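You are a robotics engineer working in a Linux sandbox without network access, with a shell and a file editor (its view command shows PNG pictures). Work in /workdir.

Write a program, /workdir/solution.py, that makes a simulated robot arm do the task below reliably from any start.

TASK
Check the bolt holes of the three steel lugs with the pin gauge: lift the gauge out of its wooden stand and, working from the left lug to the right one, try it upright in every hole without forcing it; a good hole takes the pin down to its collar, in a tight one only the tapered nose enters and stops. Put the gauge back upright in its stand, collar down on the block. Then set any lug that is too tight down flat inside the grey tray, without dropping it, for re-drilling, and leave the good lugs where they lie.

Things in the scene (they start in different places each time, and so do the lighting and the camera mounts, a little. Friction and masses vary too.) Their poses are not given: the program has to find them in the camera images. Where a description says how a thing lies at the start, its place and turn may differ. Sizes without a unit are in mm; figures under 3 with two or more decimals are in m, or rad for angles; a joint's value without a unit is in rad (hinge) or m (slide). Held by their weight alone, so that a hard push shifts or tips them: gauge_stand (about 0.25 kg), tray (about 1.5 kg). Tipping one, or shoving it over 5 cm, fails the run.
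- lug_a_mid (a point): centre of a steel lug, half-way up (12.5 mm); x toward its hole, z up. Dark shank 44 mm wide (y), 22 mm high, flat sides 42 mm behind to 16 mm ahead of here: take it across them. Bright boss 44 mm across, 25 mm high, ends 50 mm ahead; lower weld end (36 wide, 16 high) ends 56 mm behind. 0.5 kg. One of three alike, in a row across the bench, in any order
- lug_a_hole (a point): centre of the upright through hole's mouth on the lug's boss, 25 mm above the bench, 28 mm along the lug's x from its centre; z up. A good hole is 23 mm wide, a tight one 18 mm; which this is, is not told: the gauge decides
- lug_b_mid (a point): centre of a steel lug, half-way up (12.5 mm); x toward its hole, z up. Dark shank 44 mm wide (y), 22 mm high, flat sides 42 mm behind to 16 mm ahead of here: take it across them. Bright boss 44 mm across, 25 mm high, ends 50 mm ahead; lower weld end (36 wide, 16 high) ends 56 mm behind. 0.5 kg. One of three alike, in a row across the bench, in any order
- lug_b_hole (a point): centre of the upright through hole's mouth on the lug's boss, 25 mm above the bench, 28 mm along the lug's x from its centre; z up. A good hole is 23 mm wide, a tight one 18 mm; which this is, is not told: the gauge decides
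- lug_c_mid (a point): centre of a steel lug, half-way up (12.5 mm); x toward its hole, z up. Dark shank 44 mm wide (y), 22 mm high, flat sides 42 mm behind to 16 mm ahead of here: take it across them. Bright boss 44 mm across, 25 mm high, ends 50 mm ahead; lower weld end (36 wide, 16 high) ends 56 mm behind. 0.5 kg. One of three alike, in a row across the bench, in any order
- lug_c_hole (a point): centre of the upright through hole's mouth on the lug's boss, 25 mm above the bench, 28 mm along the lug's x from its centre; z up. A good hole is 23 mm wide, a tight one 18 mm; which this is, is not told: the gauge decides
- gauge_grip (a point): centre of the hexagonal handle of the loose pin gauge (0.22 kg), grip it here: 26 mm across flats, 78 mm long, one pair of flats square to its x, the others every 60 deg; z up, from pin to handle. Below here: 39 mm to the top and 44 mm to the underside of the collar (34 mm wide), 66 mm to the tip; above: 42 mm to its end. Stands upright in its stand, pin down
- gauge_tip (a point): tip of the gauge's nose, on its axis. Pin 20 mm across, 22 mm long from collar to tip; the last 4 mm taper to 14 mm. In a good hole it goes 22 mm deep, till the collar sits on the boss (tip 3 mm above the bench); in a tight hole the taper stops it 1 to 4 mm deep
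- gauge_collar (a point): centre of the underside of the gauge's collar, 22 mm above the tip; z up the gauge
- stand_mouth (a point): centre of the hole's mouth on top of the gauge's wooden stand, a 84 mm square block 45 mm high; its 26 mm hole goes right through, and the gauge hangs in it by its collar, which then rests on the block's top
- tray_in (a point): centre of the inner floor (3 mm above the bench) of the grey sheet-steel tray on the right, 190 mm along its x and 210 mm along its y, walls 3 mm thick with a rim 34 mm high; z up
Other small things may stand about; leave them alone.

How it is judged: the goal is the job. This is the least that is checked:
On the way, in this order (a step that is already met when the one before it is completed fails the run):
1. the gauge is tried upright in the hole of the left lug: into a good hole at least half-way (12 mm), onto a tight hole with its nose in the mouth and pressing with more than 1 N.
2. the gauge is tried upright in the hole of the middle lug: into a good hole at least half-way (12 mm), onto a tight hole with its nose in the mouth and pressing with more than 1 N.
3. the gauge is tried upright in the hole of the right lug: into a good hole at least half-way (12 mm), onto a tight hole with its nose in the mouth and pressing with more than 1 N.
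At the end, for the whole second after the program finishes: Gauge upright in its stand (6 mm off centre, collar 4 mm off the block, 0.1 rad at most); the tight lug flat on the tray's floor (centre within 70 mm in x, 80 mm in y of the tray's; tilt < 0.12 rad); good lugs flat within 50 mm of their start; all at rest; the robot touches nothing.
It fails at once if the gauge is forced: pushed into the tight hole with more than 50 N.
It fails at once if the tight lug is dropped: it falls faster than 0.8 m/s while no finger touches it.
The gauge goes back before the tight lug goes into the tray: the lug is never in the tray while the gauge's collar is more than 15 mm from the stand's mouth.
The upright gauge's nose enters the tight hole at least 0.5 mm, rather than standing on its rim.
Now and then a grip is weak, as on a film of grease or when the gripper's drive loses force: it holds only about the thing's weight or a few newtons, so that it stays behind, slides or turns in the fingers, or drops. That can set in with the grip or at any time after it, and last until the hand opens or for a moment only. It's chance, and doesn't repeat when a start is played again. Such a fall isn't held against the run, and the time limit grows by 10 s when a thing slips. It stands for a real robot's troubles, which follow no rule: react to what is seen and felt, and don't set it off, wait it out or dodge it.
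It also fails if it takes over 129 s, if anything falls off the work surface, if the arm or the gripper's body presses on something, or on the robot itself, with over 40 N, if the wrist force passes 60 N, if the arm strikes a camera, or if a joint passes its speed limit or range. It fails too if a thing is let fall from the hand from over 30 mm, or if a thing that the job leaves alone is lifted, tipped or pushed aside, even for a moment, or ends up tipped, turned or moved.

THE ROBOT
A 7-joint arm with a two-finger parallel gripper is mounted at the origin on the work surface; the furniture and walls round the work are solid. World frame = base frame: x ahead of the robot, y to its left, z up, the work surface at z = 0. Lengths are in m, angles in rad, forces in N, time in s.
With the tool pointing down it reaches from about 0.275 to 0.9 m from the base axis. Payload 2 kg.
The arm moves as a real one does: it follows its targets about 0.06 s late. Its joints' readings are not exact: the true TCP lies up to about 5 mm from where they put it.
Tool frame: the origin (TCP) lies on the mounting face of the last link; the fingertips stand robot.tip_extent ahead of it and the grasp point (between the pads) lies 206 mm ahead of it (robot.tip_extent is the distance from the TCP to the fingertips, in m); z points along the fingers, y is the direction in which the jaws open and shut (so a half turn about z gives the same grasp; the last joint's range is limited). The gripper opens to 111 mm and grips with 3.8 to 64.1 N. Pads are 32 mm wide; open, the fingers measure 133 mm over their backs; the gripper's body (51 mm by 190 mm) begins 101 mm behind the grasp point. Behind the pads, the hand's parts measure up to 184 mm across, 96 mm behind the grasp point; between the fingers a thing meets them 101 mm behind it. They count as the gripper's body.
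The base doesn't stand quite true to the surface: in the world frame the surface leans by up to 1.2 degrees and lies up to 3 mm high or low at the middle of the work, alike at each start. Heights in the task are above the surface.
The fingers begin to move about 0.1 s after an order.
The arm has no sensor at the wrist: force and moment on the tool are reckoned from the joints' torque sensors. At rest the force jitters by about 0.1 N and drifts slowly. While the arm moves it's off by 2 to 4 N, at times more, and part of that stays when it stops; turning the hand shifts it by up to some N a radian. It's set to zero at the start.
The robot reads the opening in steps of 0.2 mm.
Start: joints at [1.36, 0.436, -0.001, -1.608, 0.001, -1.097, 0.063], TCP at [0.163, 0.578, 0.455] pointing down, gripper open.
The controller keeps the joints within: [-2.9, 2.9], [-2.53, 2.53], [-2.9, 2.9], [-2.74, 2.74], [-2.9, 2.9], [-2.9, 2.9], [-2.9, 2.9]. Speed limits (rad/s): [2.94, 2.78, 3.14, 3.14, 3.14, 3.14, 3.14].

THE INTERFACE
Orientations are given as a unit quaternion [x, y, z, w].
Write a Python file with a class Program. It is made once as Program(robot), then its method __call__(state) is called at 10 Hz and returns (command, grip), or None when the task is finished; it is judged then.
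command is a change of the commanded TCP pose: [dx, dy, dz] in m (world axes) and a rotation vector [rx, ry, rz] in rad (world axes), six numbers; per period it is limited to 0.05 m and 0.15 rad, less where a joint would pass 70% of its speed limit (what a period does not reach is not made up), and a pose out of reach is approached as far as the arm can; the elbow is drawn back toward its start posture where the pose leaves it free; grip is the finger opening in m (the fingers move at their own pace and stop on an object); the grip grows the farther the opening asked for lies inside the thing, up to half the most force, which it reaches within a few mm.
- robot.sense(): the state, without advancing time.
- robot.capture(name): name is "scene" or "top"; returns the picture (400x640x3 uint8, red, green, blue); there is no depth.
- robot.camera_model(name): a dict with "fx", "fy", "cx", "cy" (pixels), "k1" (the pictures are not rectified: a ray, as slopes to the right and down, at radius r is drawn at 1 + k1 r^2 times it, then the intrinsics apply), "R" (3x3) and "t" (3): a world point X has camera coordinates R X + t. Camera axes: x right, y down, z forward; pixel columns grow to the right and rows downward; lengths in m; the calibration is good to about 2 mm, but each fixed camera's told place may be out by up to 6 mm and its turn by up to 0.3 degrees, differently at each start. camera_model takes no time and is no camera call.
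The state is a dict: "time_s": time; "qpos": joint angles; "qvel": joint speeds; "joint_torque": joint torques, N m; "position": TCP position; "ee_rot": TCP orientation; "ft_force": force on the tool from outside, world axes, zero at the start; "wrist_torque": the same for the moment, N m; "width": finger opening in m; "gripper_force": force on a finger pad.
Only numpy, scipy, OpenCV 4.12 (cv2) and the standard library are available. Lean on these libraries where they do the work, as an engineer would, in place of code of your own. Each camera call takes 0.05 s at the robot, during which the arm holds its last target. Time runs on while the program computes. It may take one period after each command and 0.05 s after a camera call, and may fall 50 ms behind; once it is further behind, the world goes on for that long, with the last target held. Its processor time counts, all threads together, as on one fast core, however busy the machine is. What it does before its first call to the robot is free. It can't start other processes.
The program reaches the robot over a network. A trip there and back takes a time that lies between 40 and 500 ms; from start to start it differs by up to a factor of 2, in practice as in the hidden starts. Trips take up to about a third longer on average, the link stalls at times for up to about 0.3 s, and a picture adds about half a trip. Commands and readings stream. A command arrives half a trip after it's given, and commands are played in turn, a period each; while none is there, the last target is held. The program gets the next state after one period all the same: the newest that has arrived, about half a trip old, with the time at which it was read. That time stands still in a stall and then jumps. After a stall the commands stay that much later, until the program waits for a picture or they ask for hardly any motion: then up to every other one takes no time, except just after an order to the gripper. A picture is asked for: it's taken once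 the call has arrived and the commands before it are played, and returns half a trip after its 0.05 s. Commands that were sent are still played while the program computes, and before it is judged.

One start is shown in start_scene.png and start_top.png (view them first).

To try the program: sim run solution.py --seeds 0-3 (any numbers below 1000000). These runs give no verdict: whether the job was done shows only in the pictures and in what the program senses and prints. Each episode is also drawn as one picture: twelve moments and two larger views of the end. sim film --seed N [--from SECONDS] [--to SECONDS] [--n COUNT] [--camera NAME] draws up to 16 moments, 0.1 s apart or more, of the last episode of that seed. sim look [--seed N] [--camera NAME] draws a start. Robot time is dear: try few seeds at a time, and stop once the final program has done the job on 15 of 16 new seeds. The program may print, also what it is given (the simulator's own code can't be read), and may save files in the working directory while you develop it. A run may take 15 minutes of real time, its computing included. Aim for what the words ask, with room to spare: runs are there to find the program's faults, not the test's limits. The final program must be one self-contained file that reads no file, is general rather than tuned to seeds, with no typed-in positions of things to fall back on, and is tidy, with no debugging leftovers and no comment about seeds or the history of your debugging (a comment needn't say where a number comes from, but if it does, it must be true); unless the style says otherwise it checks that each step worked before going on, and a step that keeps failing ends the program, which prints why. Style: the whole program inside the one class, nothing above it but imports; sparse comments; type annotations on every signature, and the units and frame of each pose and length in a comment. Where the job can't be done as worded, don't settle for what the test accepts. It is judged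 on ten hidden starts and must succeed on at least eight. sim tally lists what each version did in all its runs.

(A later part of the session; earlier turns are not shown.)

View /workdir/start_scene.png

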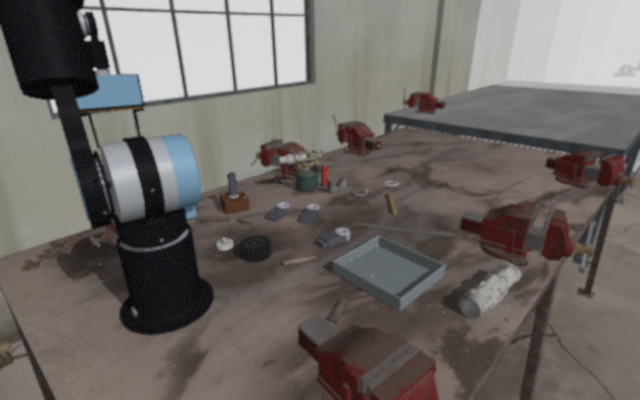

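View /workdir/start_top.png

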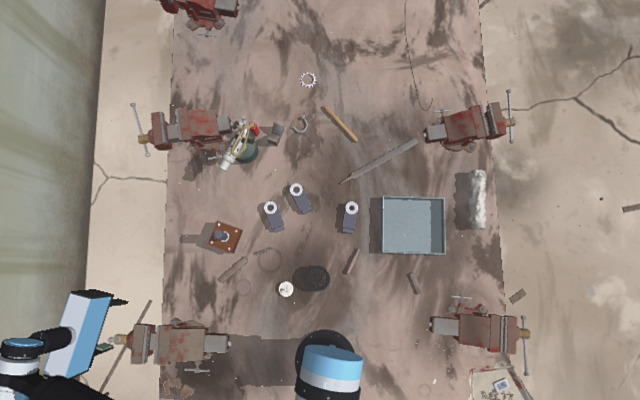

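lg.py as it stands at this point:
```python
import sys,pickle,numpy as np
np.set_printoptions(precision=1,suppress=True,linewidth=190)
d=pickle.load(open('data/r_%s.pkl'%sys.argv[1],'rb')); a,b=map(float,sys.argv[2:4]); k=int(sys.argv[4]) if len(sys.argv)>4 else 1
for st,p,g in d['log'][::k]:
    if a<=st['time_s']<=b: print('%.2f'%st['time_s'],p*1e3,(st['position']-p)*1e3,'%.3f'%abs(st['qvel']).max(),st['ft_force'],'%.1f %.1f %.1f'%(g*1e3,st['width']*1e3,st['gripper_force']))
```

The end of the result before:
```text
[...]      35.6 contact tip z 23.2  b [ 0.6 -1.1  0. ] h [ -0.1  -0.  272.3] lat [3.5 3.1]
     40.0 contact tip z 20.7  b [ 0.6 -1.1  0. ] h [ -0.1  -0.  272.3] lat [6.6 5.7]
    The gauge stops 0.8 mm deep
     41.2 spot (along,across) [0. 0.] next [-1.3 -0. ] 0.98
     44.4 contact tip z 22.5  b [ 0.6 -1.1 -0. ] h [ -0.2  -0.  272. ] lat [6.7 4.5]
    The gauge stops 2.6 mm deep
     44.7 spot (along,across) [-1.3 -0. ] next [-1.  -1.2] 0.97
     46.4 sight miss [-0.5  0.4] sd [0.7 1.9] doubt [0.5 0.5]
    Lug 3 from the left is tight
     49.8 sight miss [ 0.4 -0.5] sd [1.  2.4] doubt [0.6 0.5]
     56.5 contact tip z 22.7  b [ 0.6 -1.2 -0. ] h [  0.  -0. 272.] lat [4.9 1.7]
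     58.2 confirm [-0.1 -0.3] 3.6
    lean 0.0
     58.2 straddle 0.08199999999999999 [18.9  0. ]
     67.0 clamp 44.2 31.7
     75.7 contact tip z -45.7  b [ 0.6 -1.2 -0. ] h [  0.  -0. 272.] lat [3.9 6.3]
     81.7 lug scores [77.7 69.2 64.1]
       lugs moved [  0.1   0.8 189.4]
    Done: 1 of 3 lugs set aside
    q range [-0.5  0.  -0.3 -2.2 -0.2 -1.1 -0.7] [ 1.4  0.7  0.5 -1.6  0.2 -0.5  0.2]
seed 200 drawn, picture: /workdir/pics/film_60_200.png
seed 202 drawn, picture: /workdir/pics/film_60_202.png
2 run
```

```bash
cd /workdir && python3 lg.py 9fd64c 57.5 62.4 2; python3 lg.py 9fd64c 24.3 26 1
```

```text
57.67 [ 501.7 -150.5  241.8] [ 0.  -0.1  2.2] 0.013 [ 1.1 -1.3  0. ] 62.0 62.0 0.0
57.84 [ 501.7 -150.5  241.4] [ 0.  -0.1  2.2] 0.012 [ 2.  -1.1  1. ] 62.0 62.0 0.0
58.06 [ 501.7 -150.5  240.4] [ 0.  -0.1  2.2] 0.012 [ 1.2 -0.4  0.7] 62.0 62.0 0.0
58.25 [ 501.7 -150.5  239.8] [ 0.  -0.1  2.2] 0.010 [ 0.9 -0.7  0.5] 62.0 62.0 0.0
58.47 [ 501.7 -150.5  238.7] [ 0.  -0.1  2.7] 0.012 [ 1.2 -0.6 -0.8] 62.0 62.0 0.0
58.67 [ 501.7 -150.5  228.1] [-0.  -0.1 12.2] 0.009 [ 1.9  0.5 -1.7] 62.0 62.0 0.0
58.86 [ 501.7 -150.5  222.7] [ 0.  -0.1 17.4] 0.015 [ 2.6  0.2 -1.9] 62.0 62.0 0.0
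59.07 [ 501.7 -150.5  222.7] [ 0.3 -0.1 12. ] 0.119 [2.  0.2 0.1] 62.0 62.0 0.0
59.25 [ 501.7 -150.5  222.7] [-0.3 -0.1  0.5] 0.070 [ 0.7 -2.1 -0.5] 62.0 62.0 0.0
59.46 [ 501.7 -150.5  221.9] [-0.3 -0.1  0. ] 0.014 [ 1.6 -0.9 -1.1] 62.0 62.0 0.0
59.62 [ 501.7 -150.5  220.7] [ 0.1 -0.   2.2] 0.013 [ 0.8 -1.5 -1.2] 62.0 62.0 0.0
59.84 [ 501.7 -150.5  220.7] [ 0.1 -0.1  2.2] 0.013 [ 1.  -1.6 -1.7] 62.0 62.0 0.0
60.05 [ 501.7 -150.5  219.7] [ 0.1 -0.1  2.2] 0.014 [ 1.1 -1.  -1.4] 62.0 62.0 0.0
60.26 [ 501.7 -150.5  219.1] [ 0.  -0.1  2.2] 0.004 [ 1.2 -0.2 -0.4] 62.0 62.0 0.0
60.47 [ 501.7 -150.5  218.2] [ 0.1 -0.1  2.2] 0.014 [ 1.1 -0.6  0.2] 62.0 62.0 0.0
60.65 [ 501.7 -150.5  217.1] [-0.  -0.1  2.2] 0.004 [ 1.3 -0.2  1.2] 62.0 62.0 0.0
60.87 [ 501.7 -150.5  216.7] [ 0.1 -0.1  2.2] 0.018 [ 2.  -1.2  1.2] 62.0 62.0 0.0
61.06 [ 501.7 -150.5  216.3] [-0.  -0.1  1.2] 0.008 [ 1.7 -0.4 -0.6] 62.0 62.0 0.0
61.27 [ 501.7 -150.5  217.7] [ 0.  -0.1 -0.4] 0.012 [ 2.1 -0.4  0.1] 62.0 62.0 0.0
61.46 [ 501.7 -150.5  217.7] [ 0.1 -0.1 -1. ] 0.004 [ 1.   1.9 10.5] 62.0 62.0 5.3
61.64 [ 501.7 -150.5  217.7] [ 0.  -0.1 -0.7] 0.021 [1.1 0.1 0.2] 30.0 62.0 0.0
61.83 [ 501.7 -150.5  217.7] [-0.  -0.1 -0.2] 0.007 [ 0.7  0.  -0.3] 30.0 62.0 0.0
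62.06 [ 501.7 -150.5  217.7] [ 0.1 -0.1  0.3] 0.004 [ 1.8 -0.  -2.2] 30.0 44.0 31.8
62.27 [ 501.7 -150.5  217.7] [ 0.  -0.1  0.3] 0.003 [ 1.9  0.3 -2. ] 30.0 44.0 31.8
24.35 [454.1 -11.5 270.1] [ 0.1 -0.1  2.2] 0.015 [ 1.3  1.1 -3.8] 13.0 25.8 31.9
24.42 [454.1 -11.5 269.6] [ 0.1 -0.1  2.2] 0.019 [ 0.6  1.5 -4.6] 13.0 25.8 31.9
24.54 [454.1 -11.5 268.8] [ 0.  -0.1  2.2] 0.004 [ 0.8  1.5 -0.5] 13.0 25.8 32.0
24.65 [454.1 -11.5 268.8] [ 0.  -0.1  2.2] 0.002 [0.6 2.  1. ] 13.0 25.8 32.0
24.76 [454.1 -11.5 268.7] [ 0.1 -0.1  2.2] 0.004 [-0.6  1.9  6.1] 13.0 25.8 31.9
24.82 [454.1 -11.5 268.7] [ 0.1 -0.1  2.1] 0.003 [-1.3  2.6 15.2] 13.0 25.8 31.9
24.96 [454.1 -11.5 268.7] [ 0.1 -0.1  2. ] 0.002 [-3.7  2.9 32.3] 13.0 25.8 31.9
25.06 [454.1 -11.5 268.7] [ 0.2 -0.1  2. ] 0.001 [-3.8  2.9 31.5] 13.0 25.8 31.9
25.15 [454.1 -11.5 269.1] [ 0.2 -0.1  1.6] 0.001 [-3.9  2.3 31.8] 13.0 25.8 31.9
25.24 [454.1 -11.5 271.6] [ 0.2 -0.1 -0.9] 0.001 [-3.7  2.4 31.8] 13.0 25.8 31.9
25.35 [454.1 -11.5 277. ] [ 0.1 -0.1 -6.3] 0.001 [-4.1  2.5 32. ] 13.0 25.8 31.9
25.44 [454.1 -11.5 285.2] [  0.1  -0.1 -14.5] 0.001 [-3.8  1.8 31.9] 13.0 25.8 31.9
25.56 [454.1 -11.4 295.4] [  0.1  -0.2 -24.6] 0.006 [-4.2  2.7 30. ] 13.0 25.8 31.9
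25.65 [454.2 -11.4 306.2] [ -0.   -0.3 -35.1] 0.022 [-0.1  1.7 -3. ] 13.0 25.8 31.9
25.76 [454.2 -11.4 316.4] [ -0.8  -0.2 -41.8] 0.171 [ 2.1  0.2 -4.5] 13.0 25.8 31.9
25.83 [454.2 -11.3 324.6] [ -0.7  -0.3 -44.1] 0.229 [-0.4  1.3 -4.7] 13.0 25.8 31.9
25.93 [454.2 -11.3 330. ] [ -0.5  -0.3 -38.7] 0.254 [-0.2  0.6 -3.1] 13.0 25.8 31.9
```

```bash
cd /workdir && cp solution.py v14.py && sim run solution.py --seeds 300-303
```

```text
seed 300: ran (77.71 s, 2.05 s of it while the program computed)
  peaks (forces smoothed over 0.04 s; joint_speed as a share of its limit): {'wrist_N': 21.22, 'joint_speed': 0.3}
  printed:
    Lug 1 from the left is good
    The gauge stops 1.1 mm deep
    The gauge stops 2.4 mm deep
    Lug 2 from the left is tight
    Lug 3 from the left is good
    Done: 1 of 3 lugs set aside
seed 301: ran (77.18 s, 2.16 s of it while the program computed)
  peaks (forces smoothed over 0.04 s; joint_speed as a share of its limit): {'wrist_N': 23.88, 'joint_speed': 0.3}
  printed:
    Lug 1 from the left is good
    The gauge stops 0.7 mm deep
    The gauge stops 2.5 mm deep
    Lug 2 from the left is tight
    Lug 3 from the left is good
    Done: 1 of 3 lugs set aside
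seed 302: ran (71.43 s, 2.14 s of it while the program computed)
  peaks (forces smoothed over 0.04 s; joint_speed as a share of its limit): {'wrist_N': 24.9, 'joint_speed': 0.29}
  printed:
    The gauge stops 1.8 mm deep
    Lug 1 from the left is tight
    Lug 2 from the left is good
    Lug 3 from the left is good
    Done: 1 of 3 lugs set aside
seed 303: ran (74.64 s, 2.19 s of it while the program computed)
  peaks (forces smoothed over 0.04 s; joint_speed as a share of its limit): {'wrist_N': 25.03, 'joint_speed': 0.3}
  printed:
    Lug 1 from the left is good
    The gauge stops 2.2 mm deep
    Lug 2 from the left is tight
    Lug 3 from the left is good
    Done: 1 of 3 lugs set aside
seed 300 drawn, picture: /workdir/pics/film_64_300.png
seed 301 drawn, picture: /workdir/pics/film_64_301.png
seed 302 drawn, picture: /workdir/pics/film_64_302.png
seed 303 drawn, picture: /workdir/pics/film_64_303.png
4 run
```

```bash
cd /workdir && cat > ends.py <<'E'
import sys,cv2,numpy as np
T=[]
for f in sys.argv[1:]:
    im=cv2.imread(f); a=cv2.resize(im[830:1010,130:510],None,fx=1.6,fy=1.6,interpolation=cv2.INTER_CUBIC); b=cv2.resize(im[840:1020,740:1120],None,fx=1.6,fy=1.6,interpolation=cv2.INTER_CUBIC)
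    r=np.hstack([a,b]); r=(255*(r/255)**.75).astype(np.uint8); cv2.putText(r,f[-7:-4],(5,20),0,.7,(0,255,255),2); T.append(r)
cv2.imwrite('a.png',np.vstack(T))
E
python3 ends.py pics/film_64_30?.png
```

View /workdir/a.png

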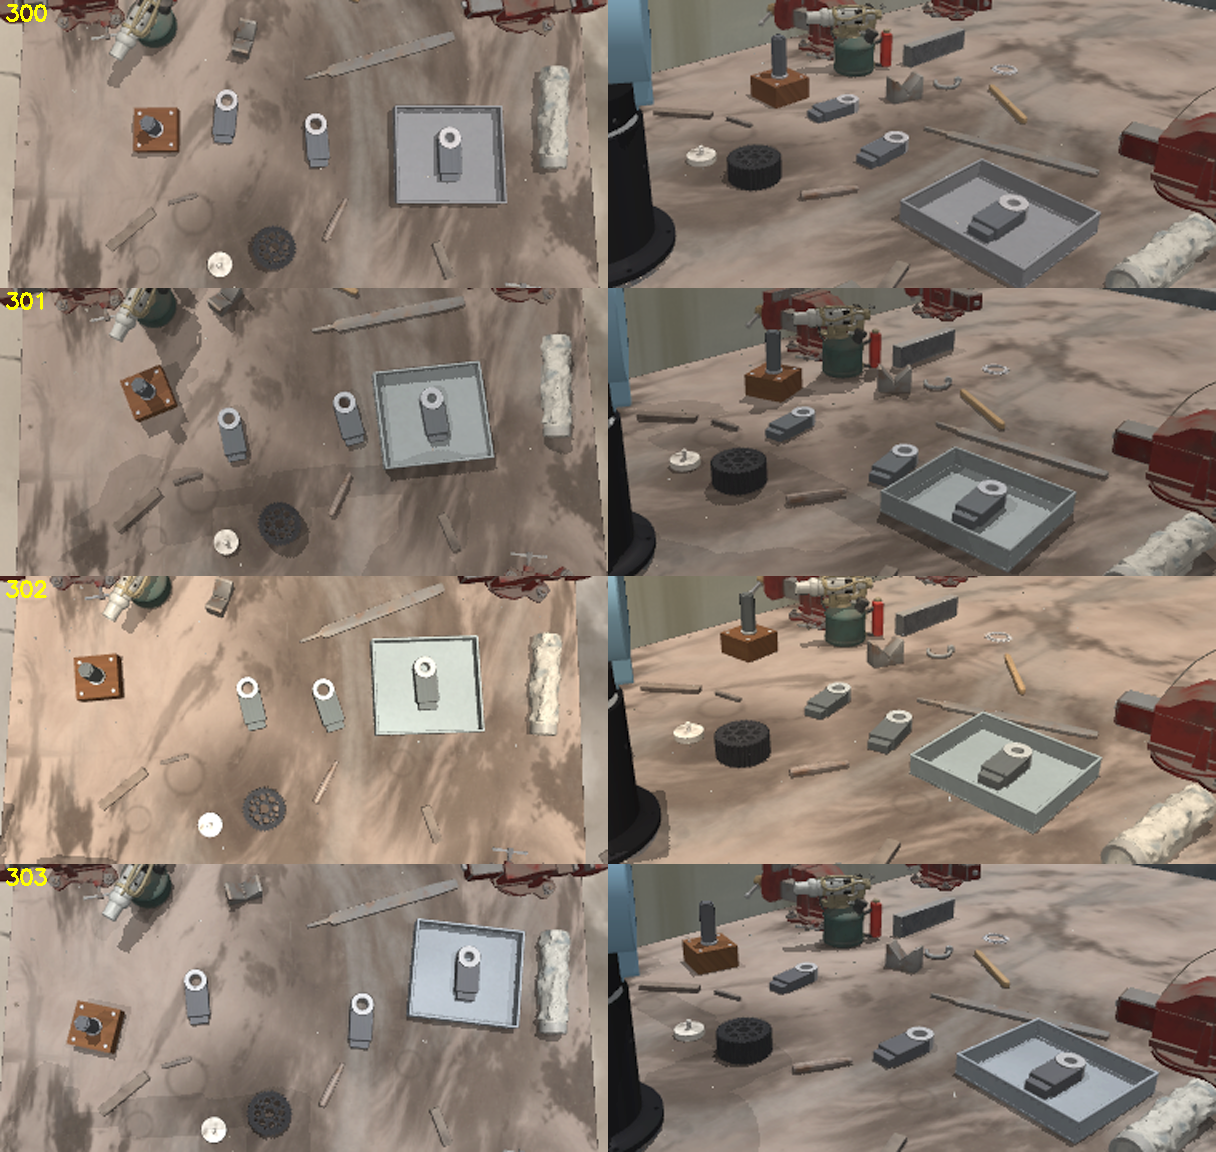

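```bash
cd /workdir && sim run solution.py --seeds 304-307
```

```text
seed 304: ran (73.31 s, 2.12 s of it while the program computed)
  peaks (forces smoothed over 0.04 s; joint_speed as a share of its limit): {'wrist_N': 30.44, 'joint_speed': 0.3}
  printed:
    Lug 1 from the left is good
    Lug 2 from the left is good
    The gauge stops 0.4 mm deep
    The gauge stops 2.3 mm deep
    Lug 3 from the left is tight
    Done: 1 of 3 lugs set aside
seed 305: ran (84.09 s, 2.01 s of it while the program computed)
  peaks (forces smoothed over 0.04 s; joint_speed as a share of its limit): {'wrist_N': 28.17, 'joint_speed': 0.3}
  printed:
    Lug 1 from the left is good
    Lug 2 from the left is good
    The gauge stops 0.1 mm deep
    The gauge stops 2.3 mm deep
    Lug 3 from the left is tight
    Done: 1 of 3 lugs set aside
seed 306: ran (74.86 s, 2.1 s of it while the program computed)
  peaks (forces smoothed over 0.04 s; joint_speed as a share of its limit): {'wrist_N': 27.84, 'joint_speed': 0.3}
  printed:
    Lug 1 from the left is good
    The gauge stops 2.7 mm deep
    Lug 2 from the left is tight
    Lug 3 from the left is good
    Done: 1 of 3 lugs set aside
seed 307: ran (87.86 s, 2.02 s of it while the program computed)
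  peaks (forces smoothed over 0.04 s; joint_speed as a share of its limit): {'wrist_N': 28.42, 'joint_speed': 0.31}
  printed:
    Lug 1 from the left is good
    The gauge stops 0.2 mm deep
    The gauge stops -0.5 mm deep
    The gauge stops 2.0 mm deep
    Lug 2 from the left is tight
    Lug 3 from the left is good
    Done: 1 of 3 lugs set aside
seed 304 drawn, picture: /workdir/pics/film_68_304.png
seed 305 drawn, picture: /workdir/pics/film_68_305.png
seed 306 drawn, picture: /workdir/pics/film_68_306.png
seed 307 drawn, picture: /workdir/pics/film_68_307.png
4 run
```

```bash
cd /workdir && python3 ends.py pics/film_68_30?.png
```

View /workdir/a.png

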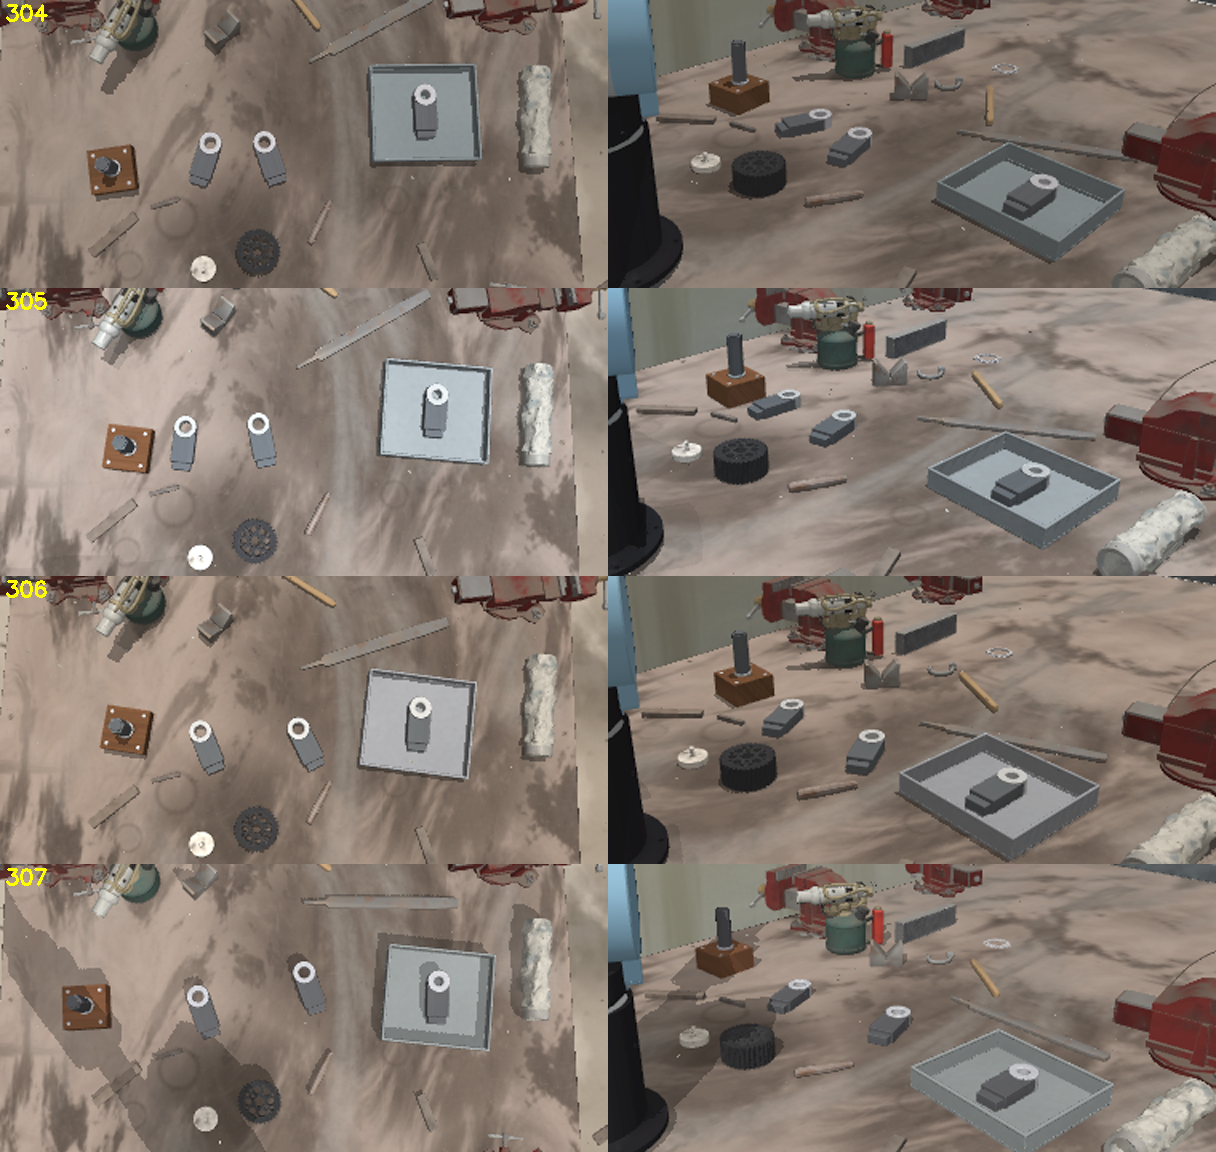

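```bash
cd /workdir && sim run solution.py --seeds 308-311
```

```text
seed 308: ran (82.38 s, 2.08 s of it while the program computed)
  peaks (forces smoothed over 0.04 s; joint_speed as a share of its limit): {'wrist_N': 28.61, 'joint_speed': 0.31}
  printed:
    Lug 1 from the left is good
    Lug 2 from the left is good
    The gauge stops 0.6 mm deep
    The gauge stops 2.3 mm deep
    Lug 3 from the left is tight
    Done: 1 of 3 lugs set aside
seed 309: ran (78.15 s, 2.05 s of it while the program computed)
  peaks (forces smoothed over 0.04 s; joint_speed as a share of its limit): {'wrist_N': 22.25, 'joint_speed': 0.29}
  printed:
    Lug 1 from the left is good
    Lug 2 from the left is good
    The gauge stops 0.1 mm deep
    The gauge stops 2.0 mm deep
    Lug 3 from the left is tight
    Done: 1 of 3 lugs set aside
seed 310: ran (81.15 s, 2.45 s of it while the program computed)
  peaks (forces smoothed over 0.04 s; joint_speed as a share of its limit): {'wrist_N': 25.5, 'joint_speed': 0.3}
  printed:
    Lug 1 from the left is good
    Lug 2 from the left is good
    The gauge stops 2.6 mm deep
    Lug 3 from the left is tight
    Recovering: the gauge does not show in its stand
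    Done: 1 of 3 lugs set aside
seed 311: ran (74.85 s, 2.08 s of it while the program computed)
  peaks (forces smoothed over 0.04 s; joint_speed as a share of its limit): {'wrist_N': 25.7, 'joint_speed': 0.31}
  printed:
    Lug 1 from the left is good
    Lug 2 from the left is good
    The gauge stops 0.1 mm deep
    The gauge stops -0.2 mm deep
    The gauge stops 2.4 mm deep
    Lug 3 from the left is tight
    Done: 1 of 3 lugs set aside
seed 308 drawn, picture: /workdir/pics/film_72_308.png
seed 309 drawn, picture: /workdir/pics/film_72_309.png
seed 310 drawn, picture: /workdir/pics/film_72_310.png
seed 311 drawn, picture: /workdir/pics/film_72_311.png
4 run
```

```bash
cd /workdir && python3 ends.py pics/film_72_3??.png
```

View /workdir/a.png

View /workdir/pics/film_72_310.png

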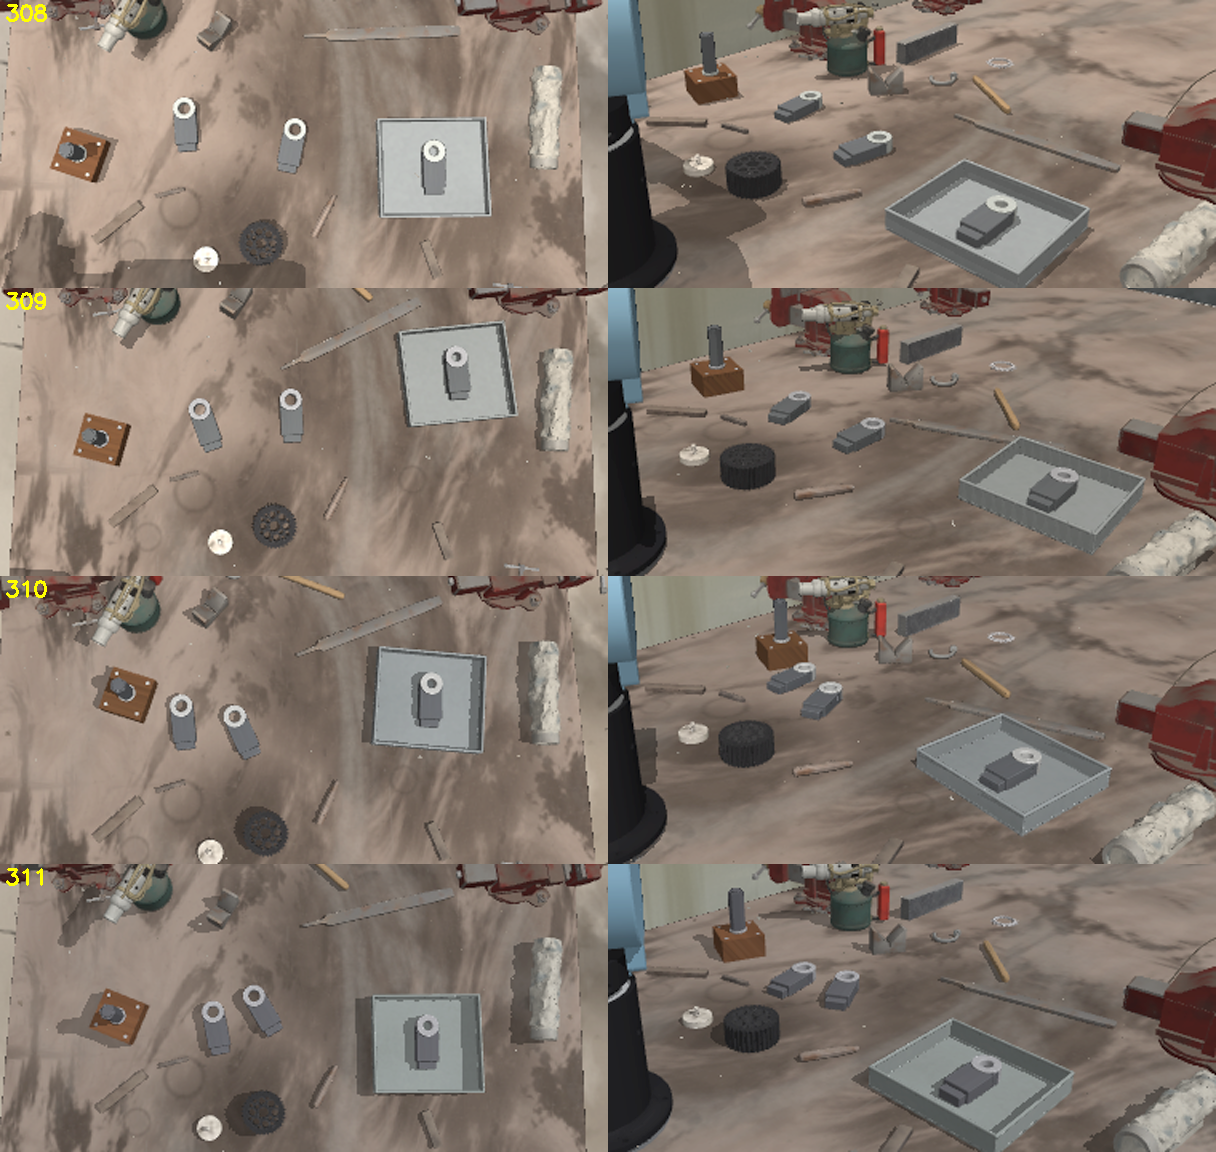

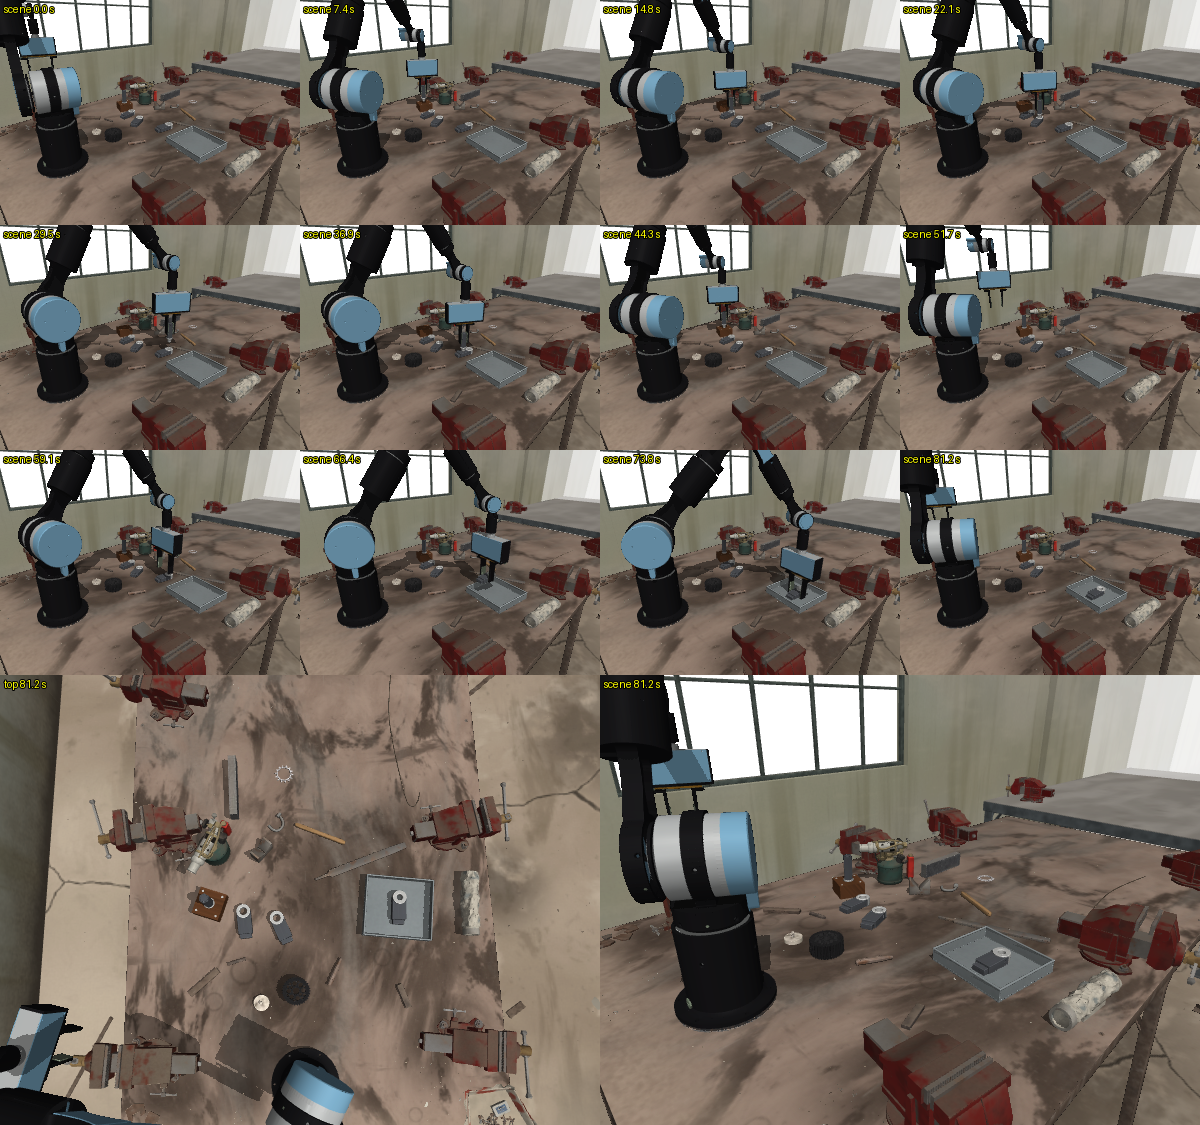

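```bash
cd /workdir && sim run solution.py --seeds 312-315
```

```text
seed 312: ran (74.13 s, 1.88 s of it while the program computed)
  peaks (forces smoothed over 0.04 s; joint_speed as a share of its limit): {'wrist_N': 28.17, 'joint_speed': 0.3}
  printed:
    Lug 1 from the left is good
    Lug 2 from the left is good
    The gauge stops 0.7 mm deep
    The gauge stops 2.5 mm deep
    Lug 3 from the left is tight
    Done: 1 of 3 lugs set aside
seed 313: ran (71.11 s, 2.0 s of it while the program computed)
  peaks (forces smoothed over 0.04 s; joint_speed as a share of its limit): {'wrist_N': 24.52, 'joint_speed': 0.3}
  printed:
    Lug 1 from the left is good
    The gauge stops 2.0 mm deep
    Lug 2 from the left is tight
    Lug 3 from the left is good
    Done: 1 of 3 lugs set aside
seed 314: ran (84.95 s, 1.95 s of it while the program computed)
  peaks (forces smoothed over 0.04 s; joint_speed as a share of its limit): {'wrist_N': 32.01, 'joint_speed': 0.31}
  printed:
    The gauge stops 0.2 mm deep
    The gauge stops 0.0 mm deep
    The gauge stops 2.2 mm deep
    Lug 1 from the left is tight
    Lug 2 from the left is good
    Lug 3 from the left is good
    Done: 1 of 3 lugs set aside
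seed 315: ran (79.11 s, 2.02 s of it while the program computed)
  peaks (forces smoothed over 0.04 s; joint_speed as a share of its limit): {'wrist_N': 41.66, 'joint_speed': 0.3}
  printed:
    The gauge slides in the fingers: gripping it again in the hole
    The grip is weak: gripping again
    The grip is weak: gripping again
    Lug 1 from the left is good
    Lug 2 from the left is good
    The gauge stops 2.5 mm deep
    Lug 3 from the left is tight
    A finger touches down: gripping just above
    Done: 1 of 3 lugs set aside
seed 312 drawn, picture: /workdir/pics/film_76_312.png
seed 313 drawn, picture: /workdir/pics/film_76_313.png
seed 314 drawn, picture: /workdir/pics/film_76_314.png
seed 315 drawn, picture: /workdir/pics/film_76_315.png
4 run
```

```bash
cd /workdir && python3 ends.py pics/film_76_3??.png; sim tally | tail -6; cmp solution.py v14.py; sim film --seed 315 --from 50 --to 68 --n 16 --camera scene
```

View /workdir/a.png

```text
version 10, dev.py: 11 runs, on seeds 6,8-13,102; peak wrist force 60 N, highest fall 0 mm, largest shift of a thing to be left alone 3 mm
version 11, inj2.py: 1 runs, on seeds 16; peak wrist force 33 N, highest fall 6 mm, largest shift of a thing to be left alone 2 mm
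version 12, solution.py: 4 runs, on seeds 100-103; peak wrist force 30 N, highest fall 0 mm, largest shift of a thing to be left alone 2 mm
version 13, solution.py: 5 runs, on seeds 102,200-203; peak wrist force 57 N, highest fall 0 mm, largest shift of a thing to be left alone 2 mm
version 14, dev.py: 3 runs, on seeds 200,202; peak wrist force 57 N, highest fall 0 mm, largest shift of a thing to be left alone 2 mm
version 15, solution.py as it stands: 16 runs, on seeds 300-315; peak wrist force 42 N, highest fall 0 mm, largest shift of a thing to be left alone 5 mm
picture: /workdir/pics/part_5_315.png
```

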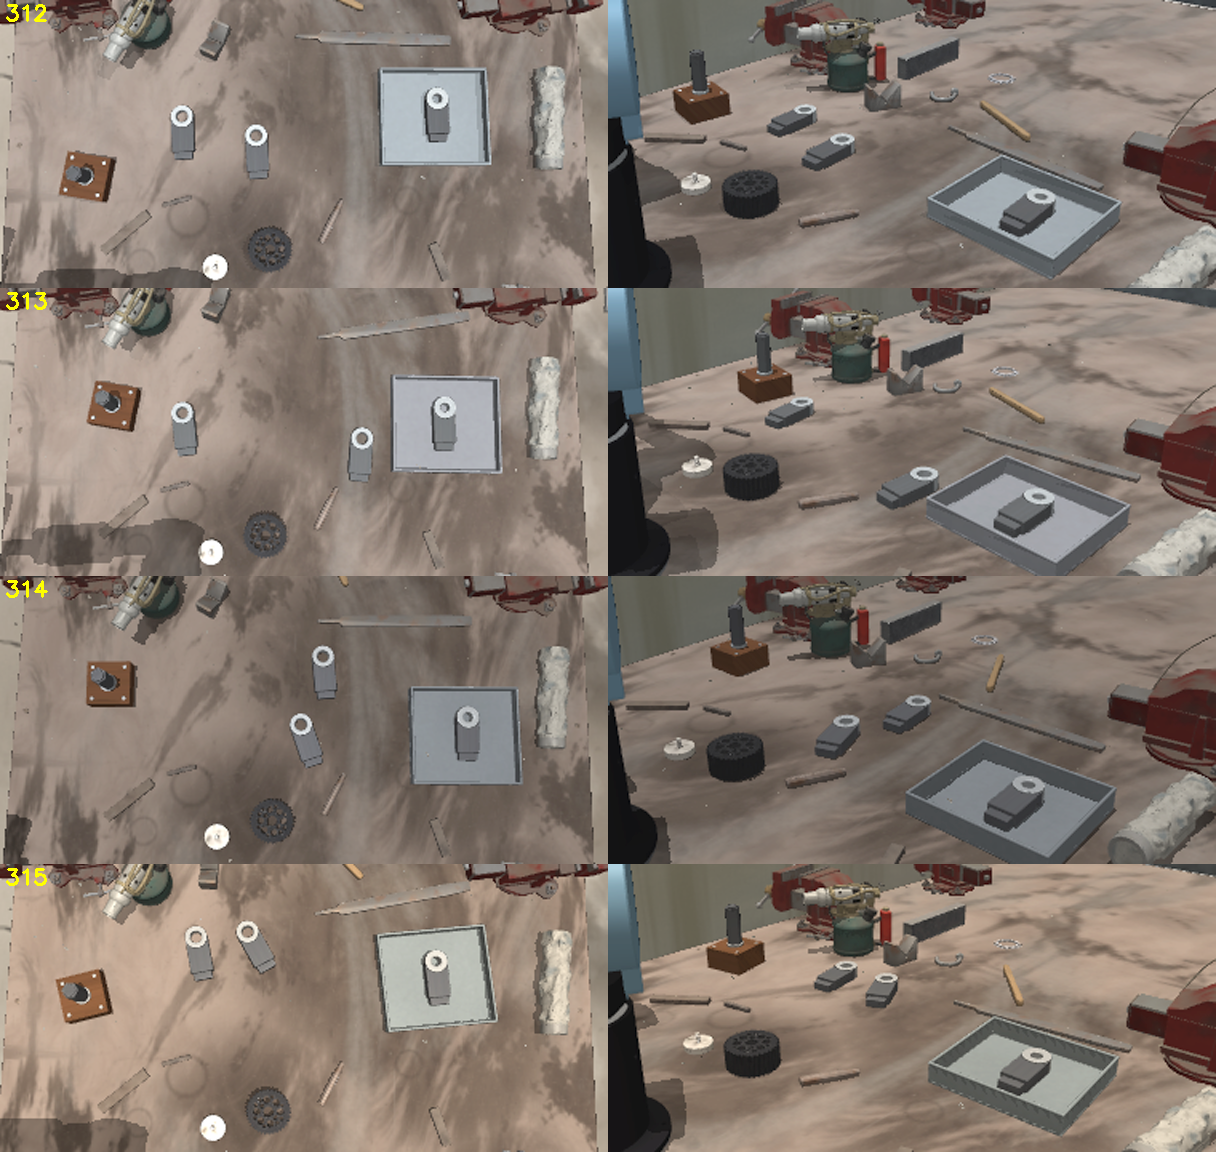

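View /workdir/pics/part_5_315.png

```bash
cd /workdir && sim film --seed 315 --from 0 --to 79 --n 4 --camera top; grep -n -i -E "seed|debug|open\(|pickle" solution.py; python3 -m pyflakes solution.py 2>&1 | head -3; wc -l solution.py
```

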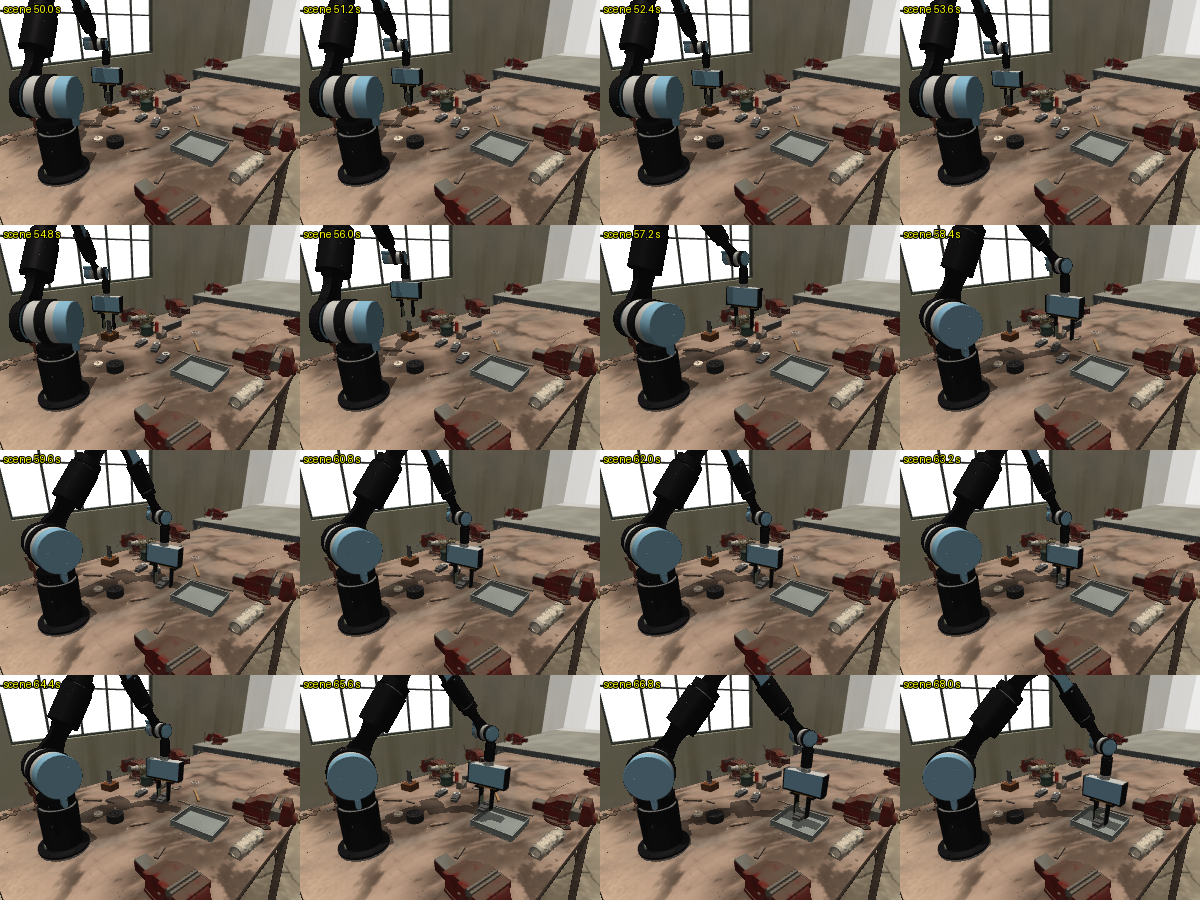

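```text
picture: /workdir/pics/part_6_315.png
1064 solution.py
```

View /workdir/pics/part_6_315.png

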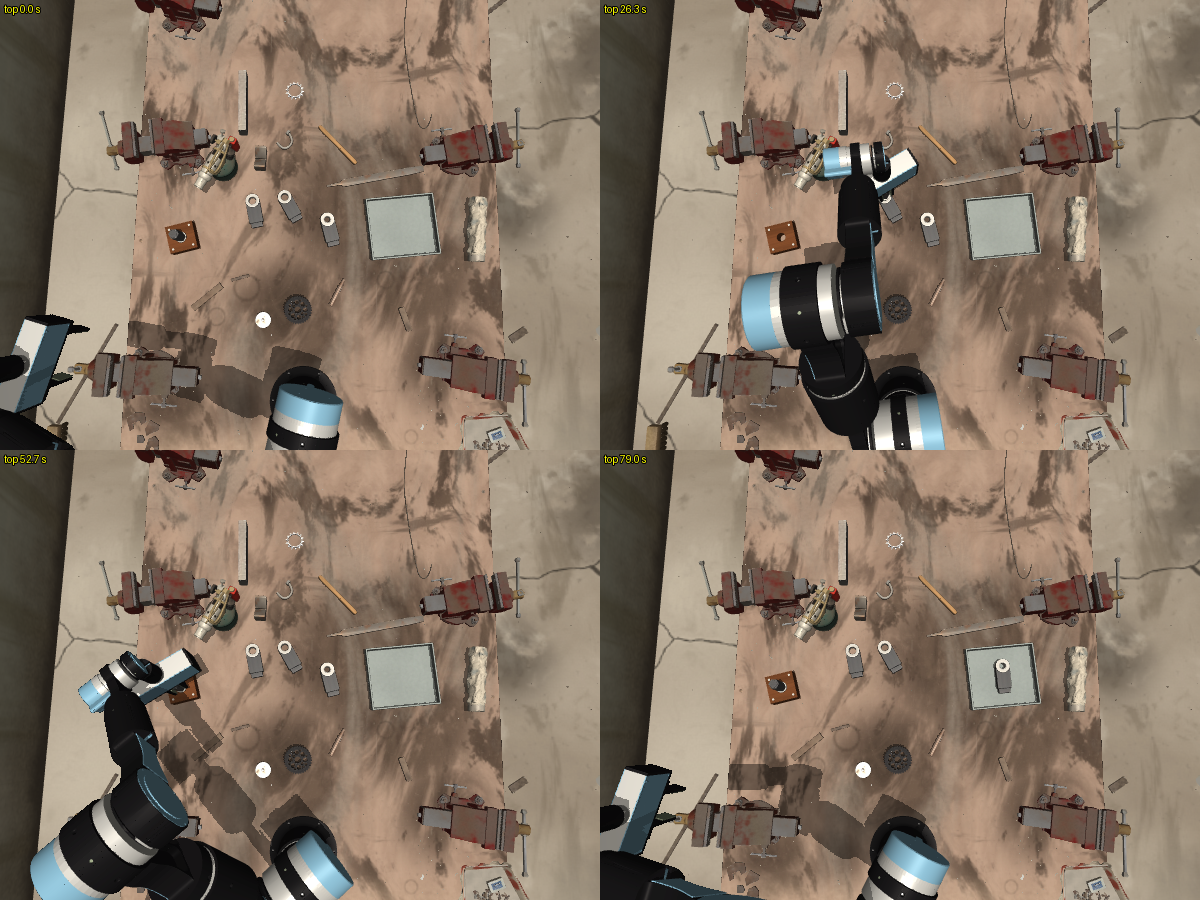

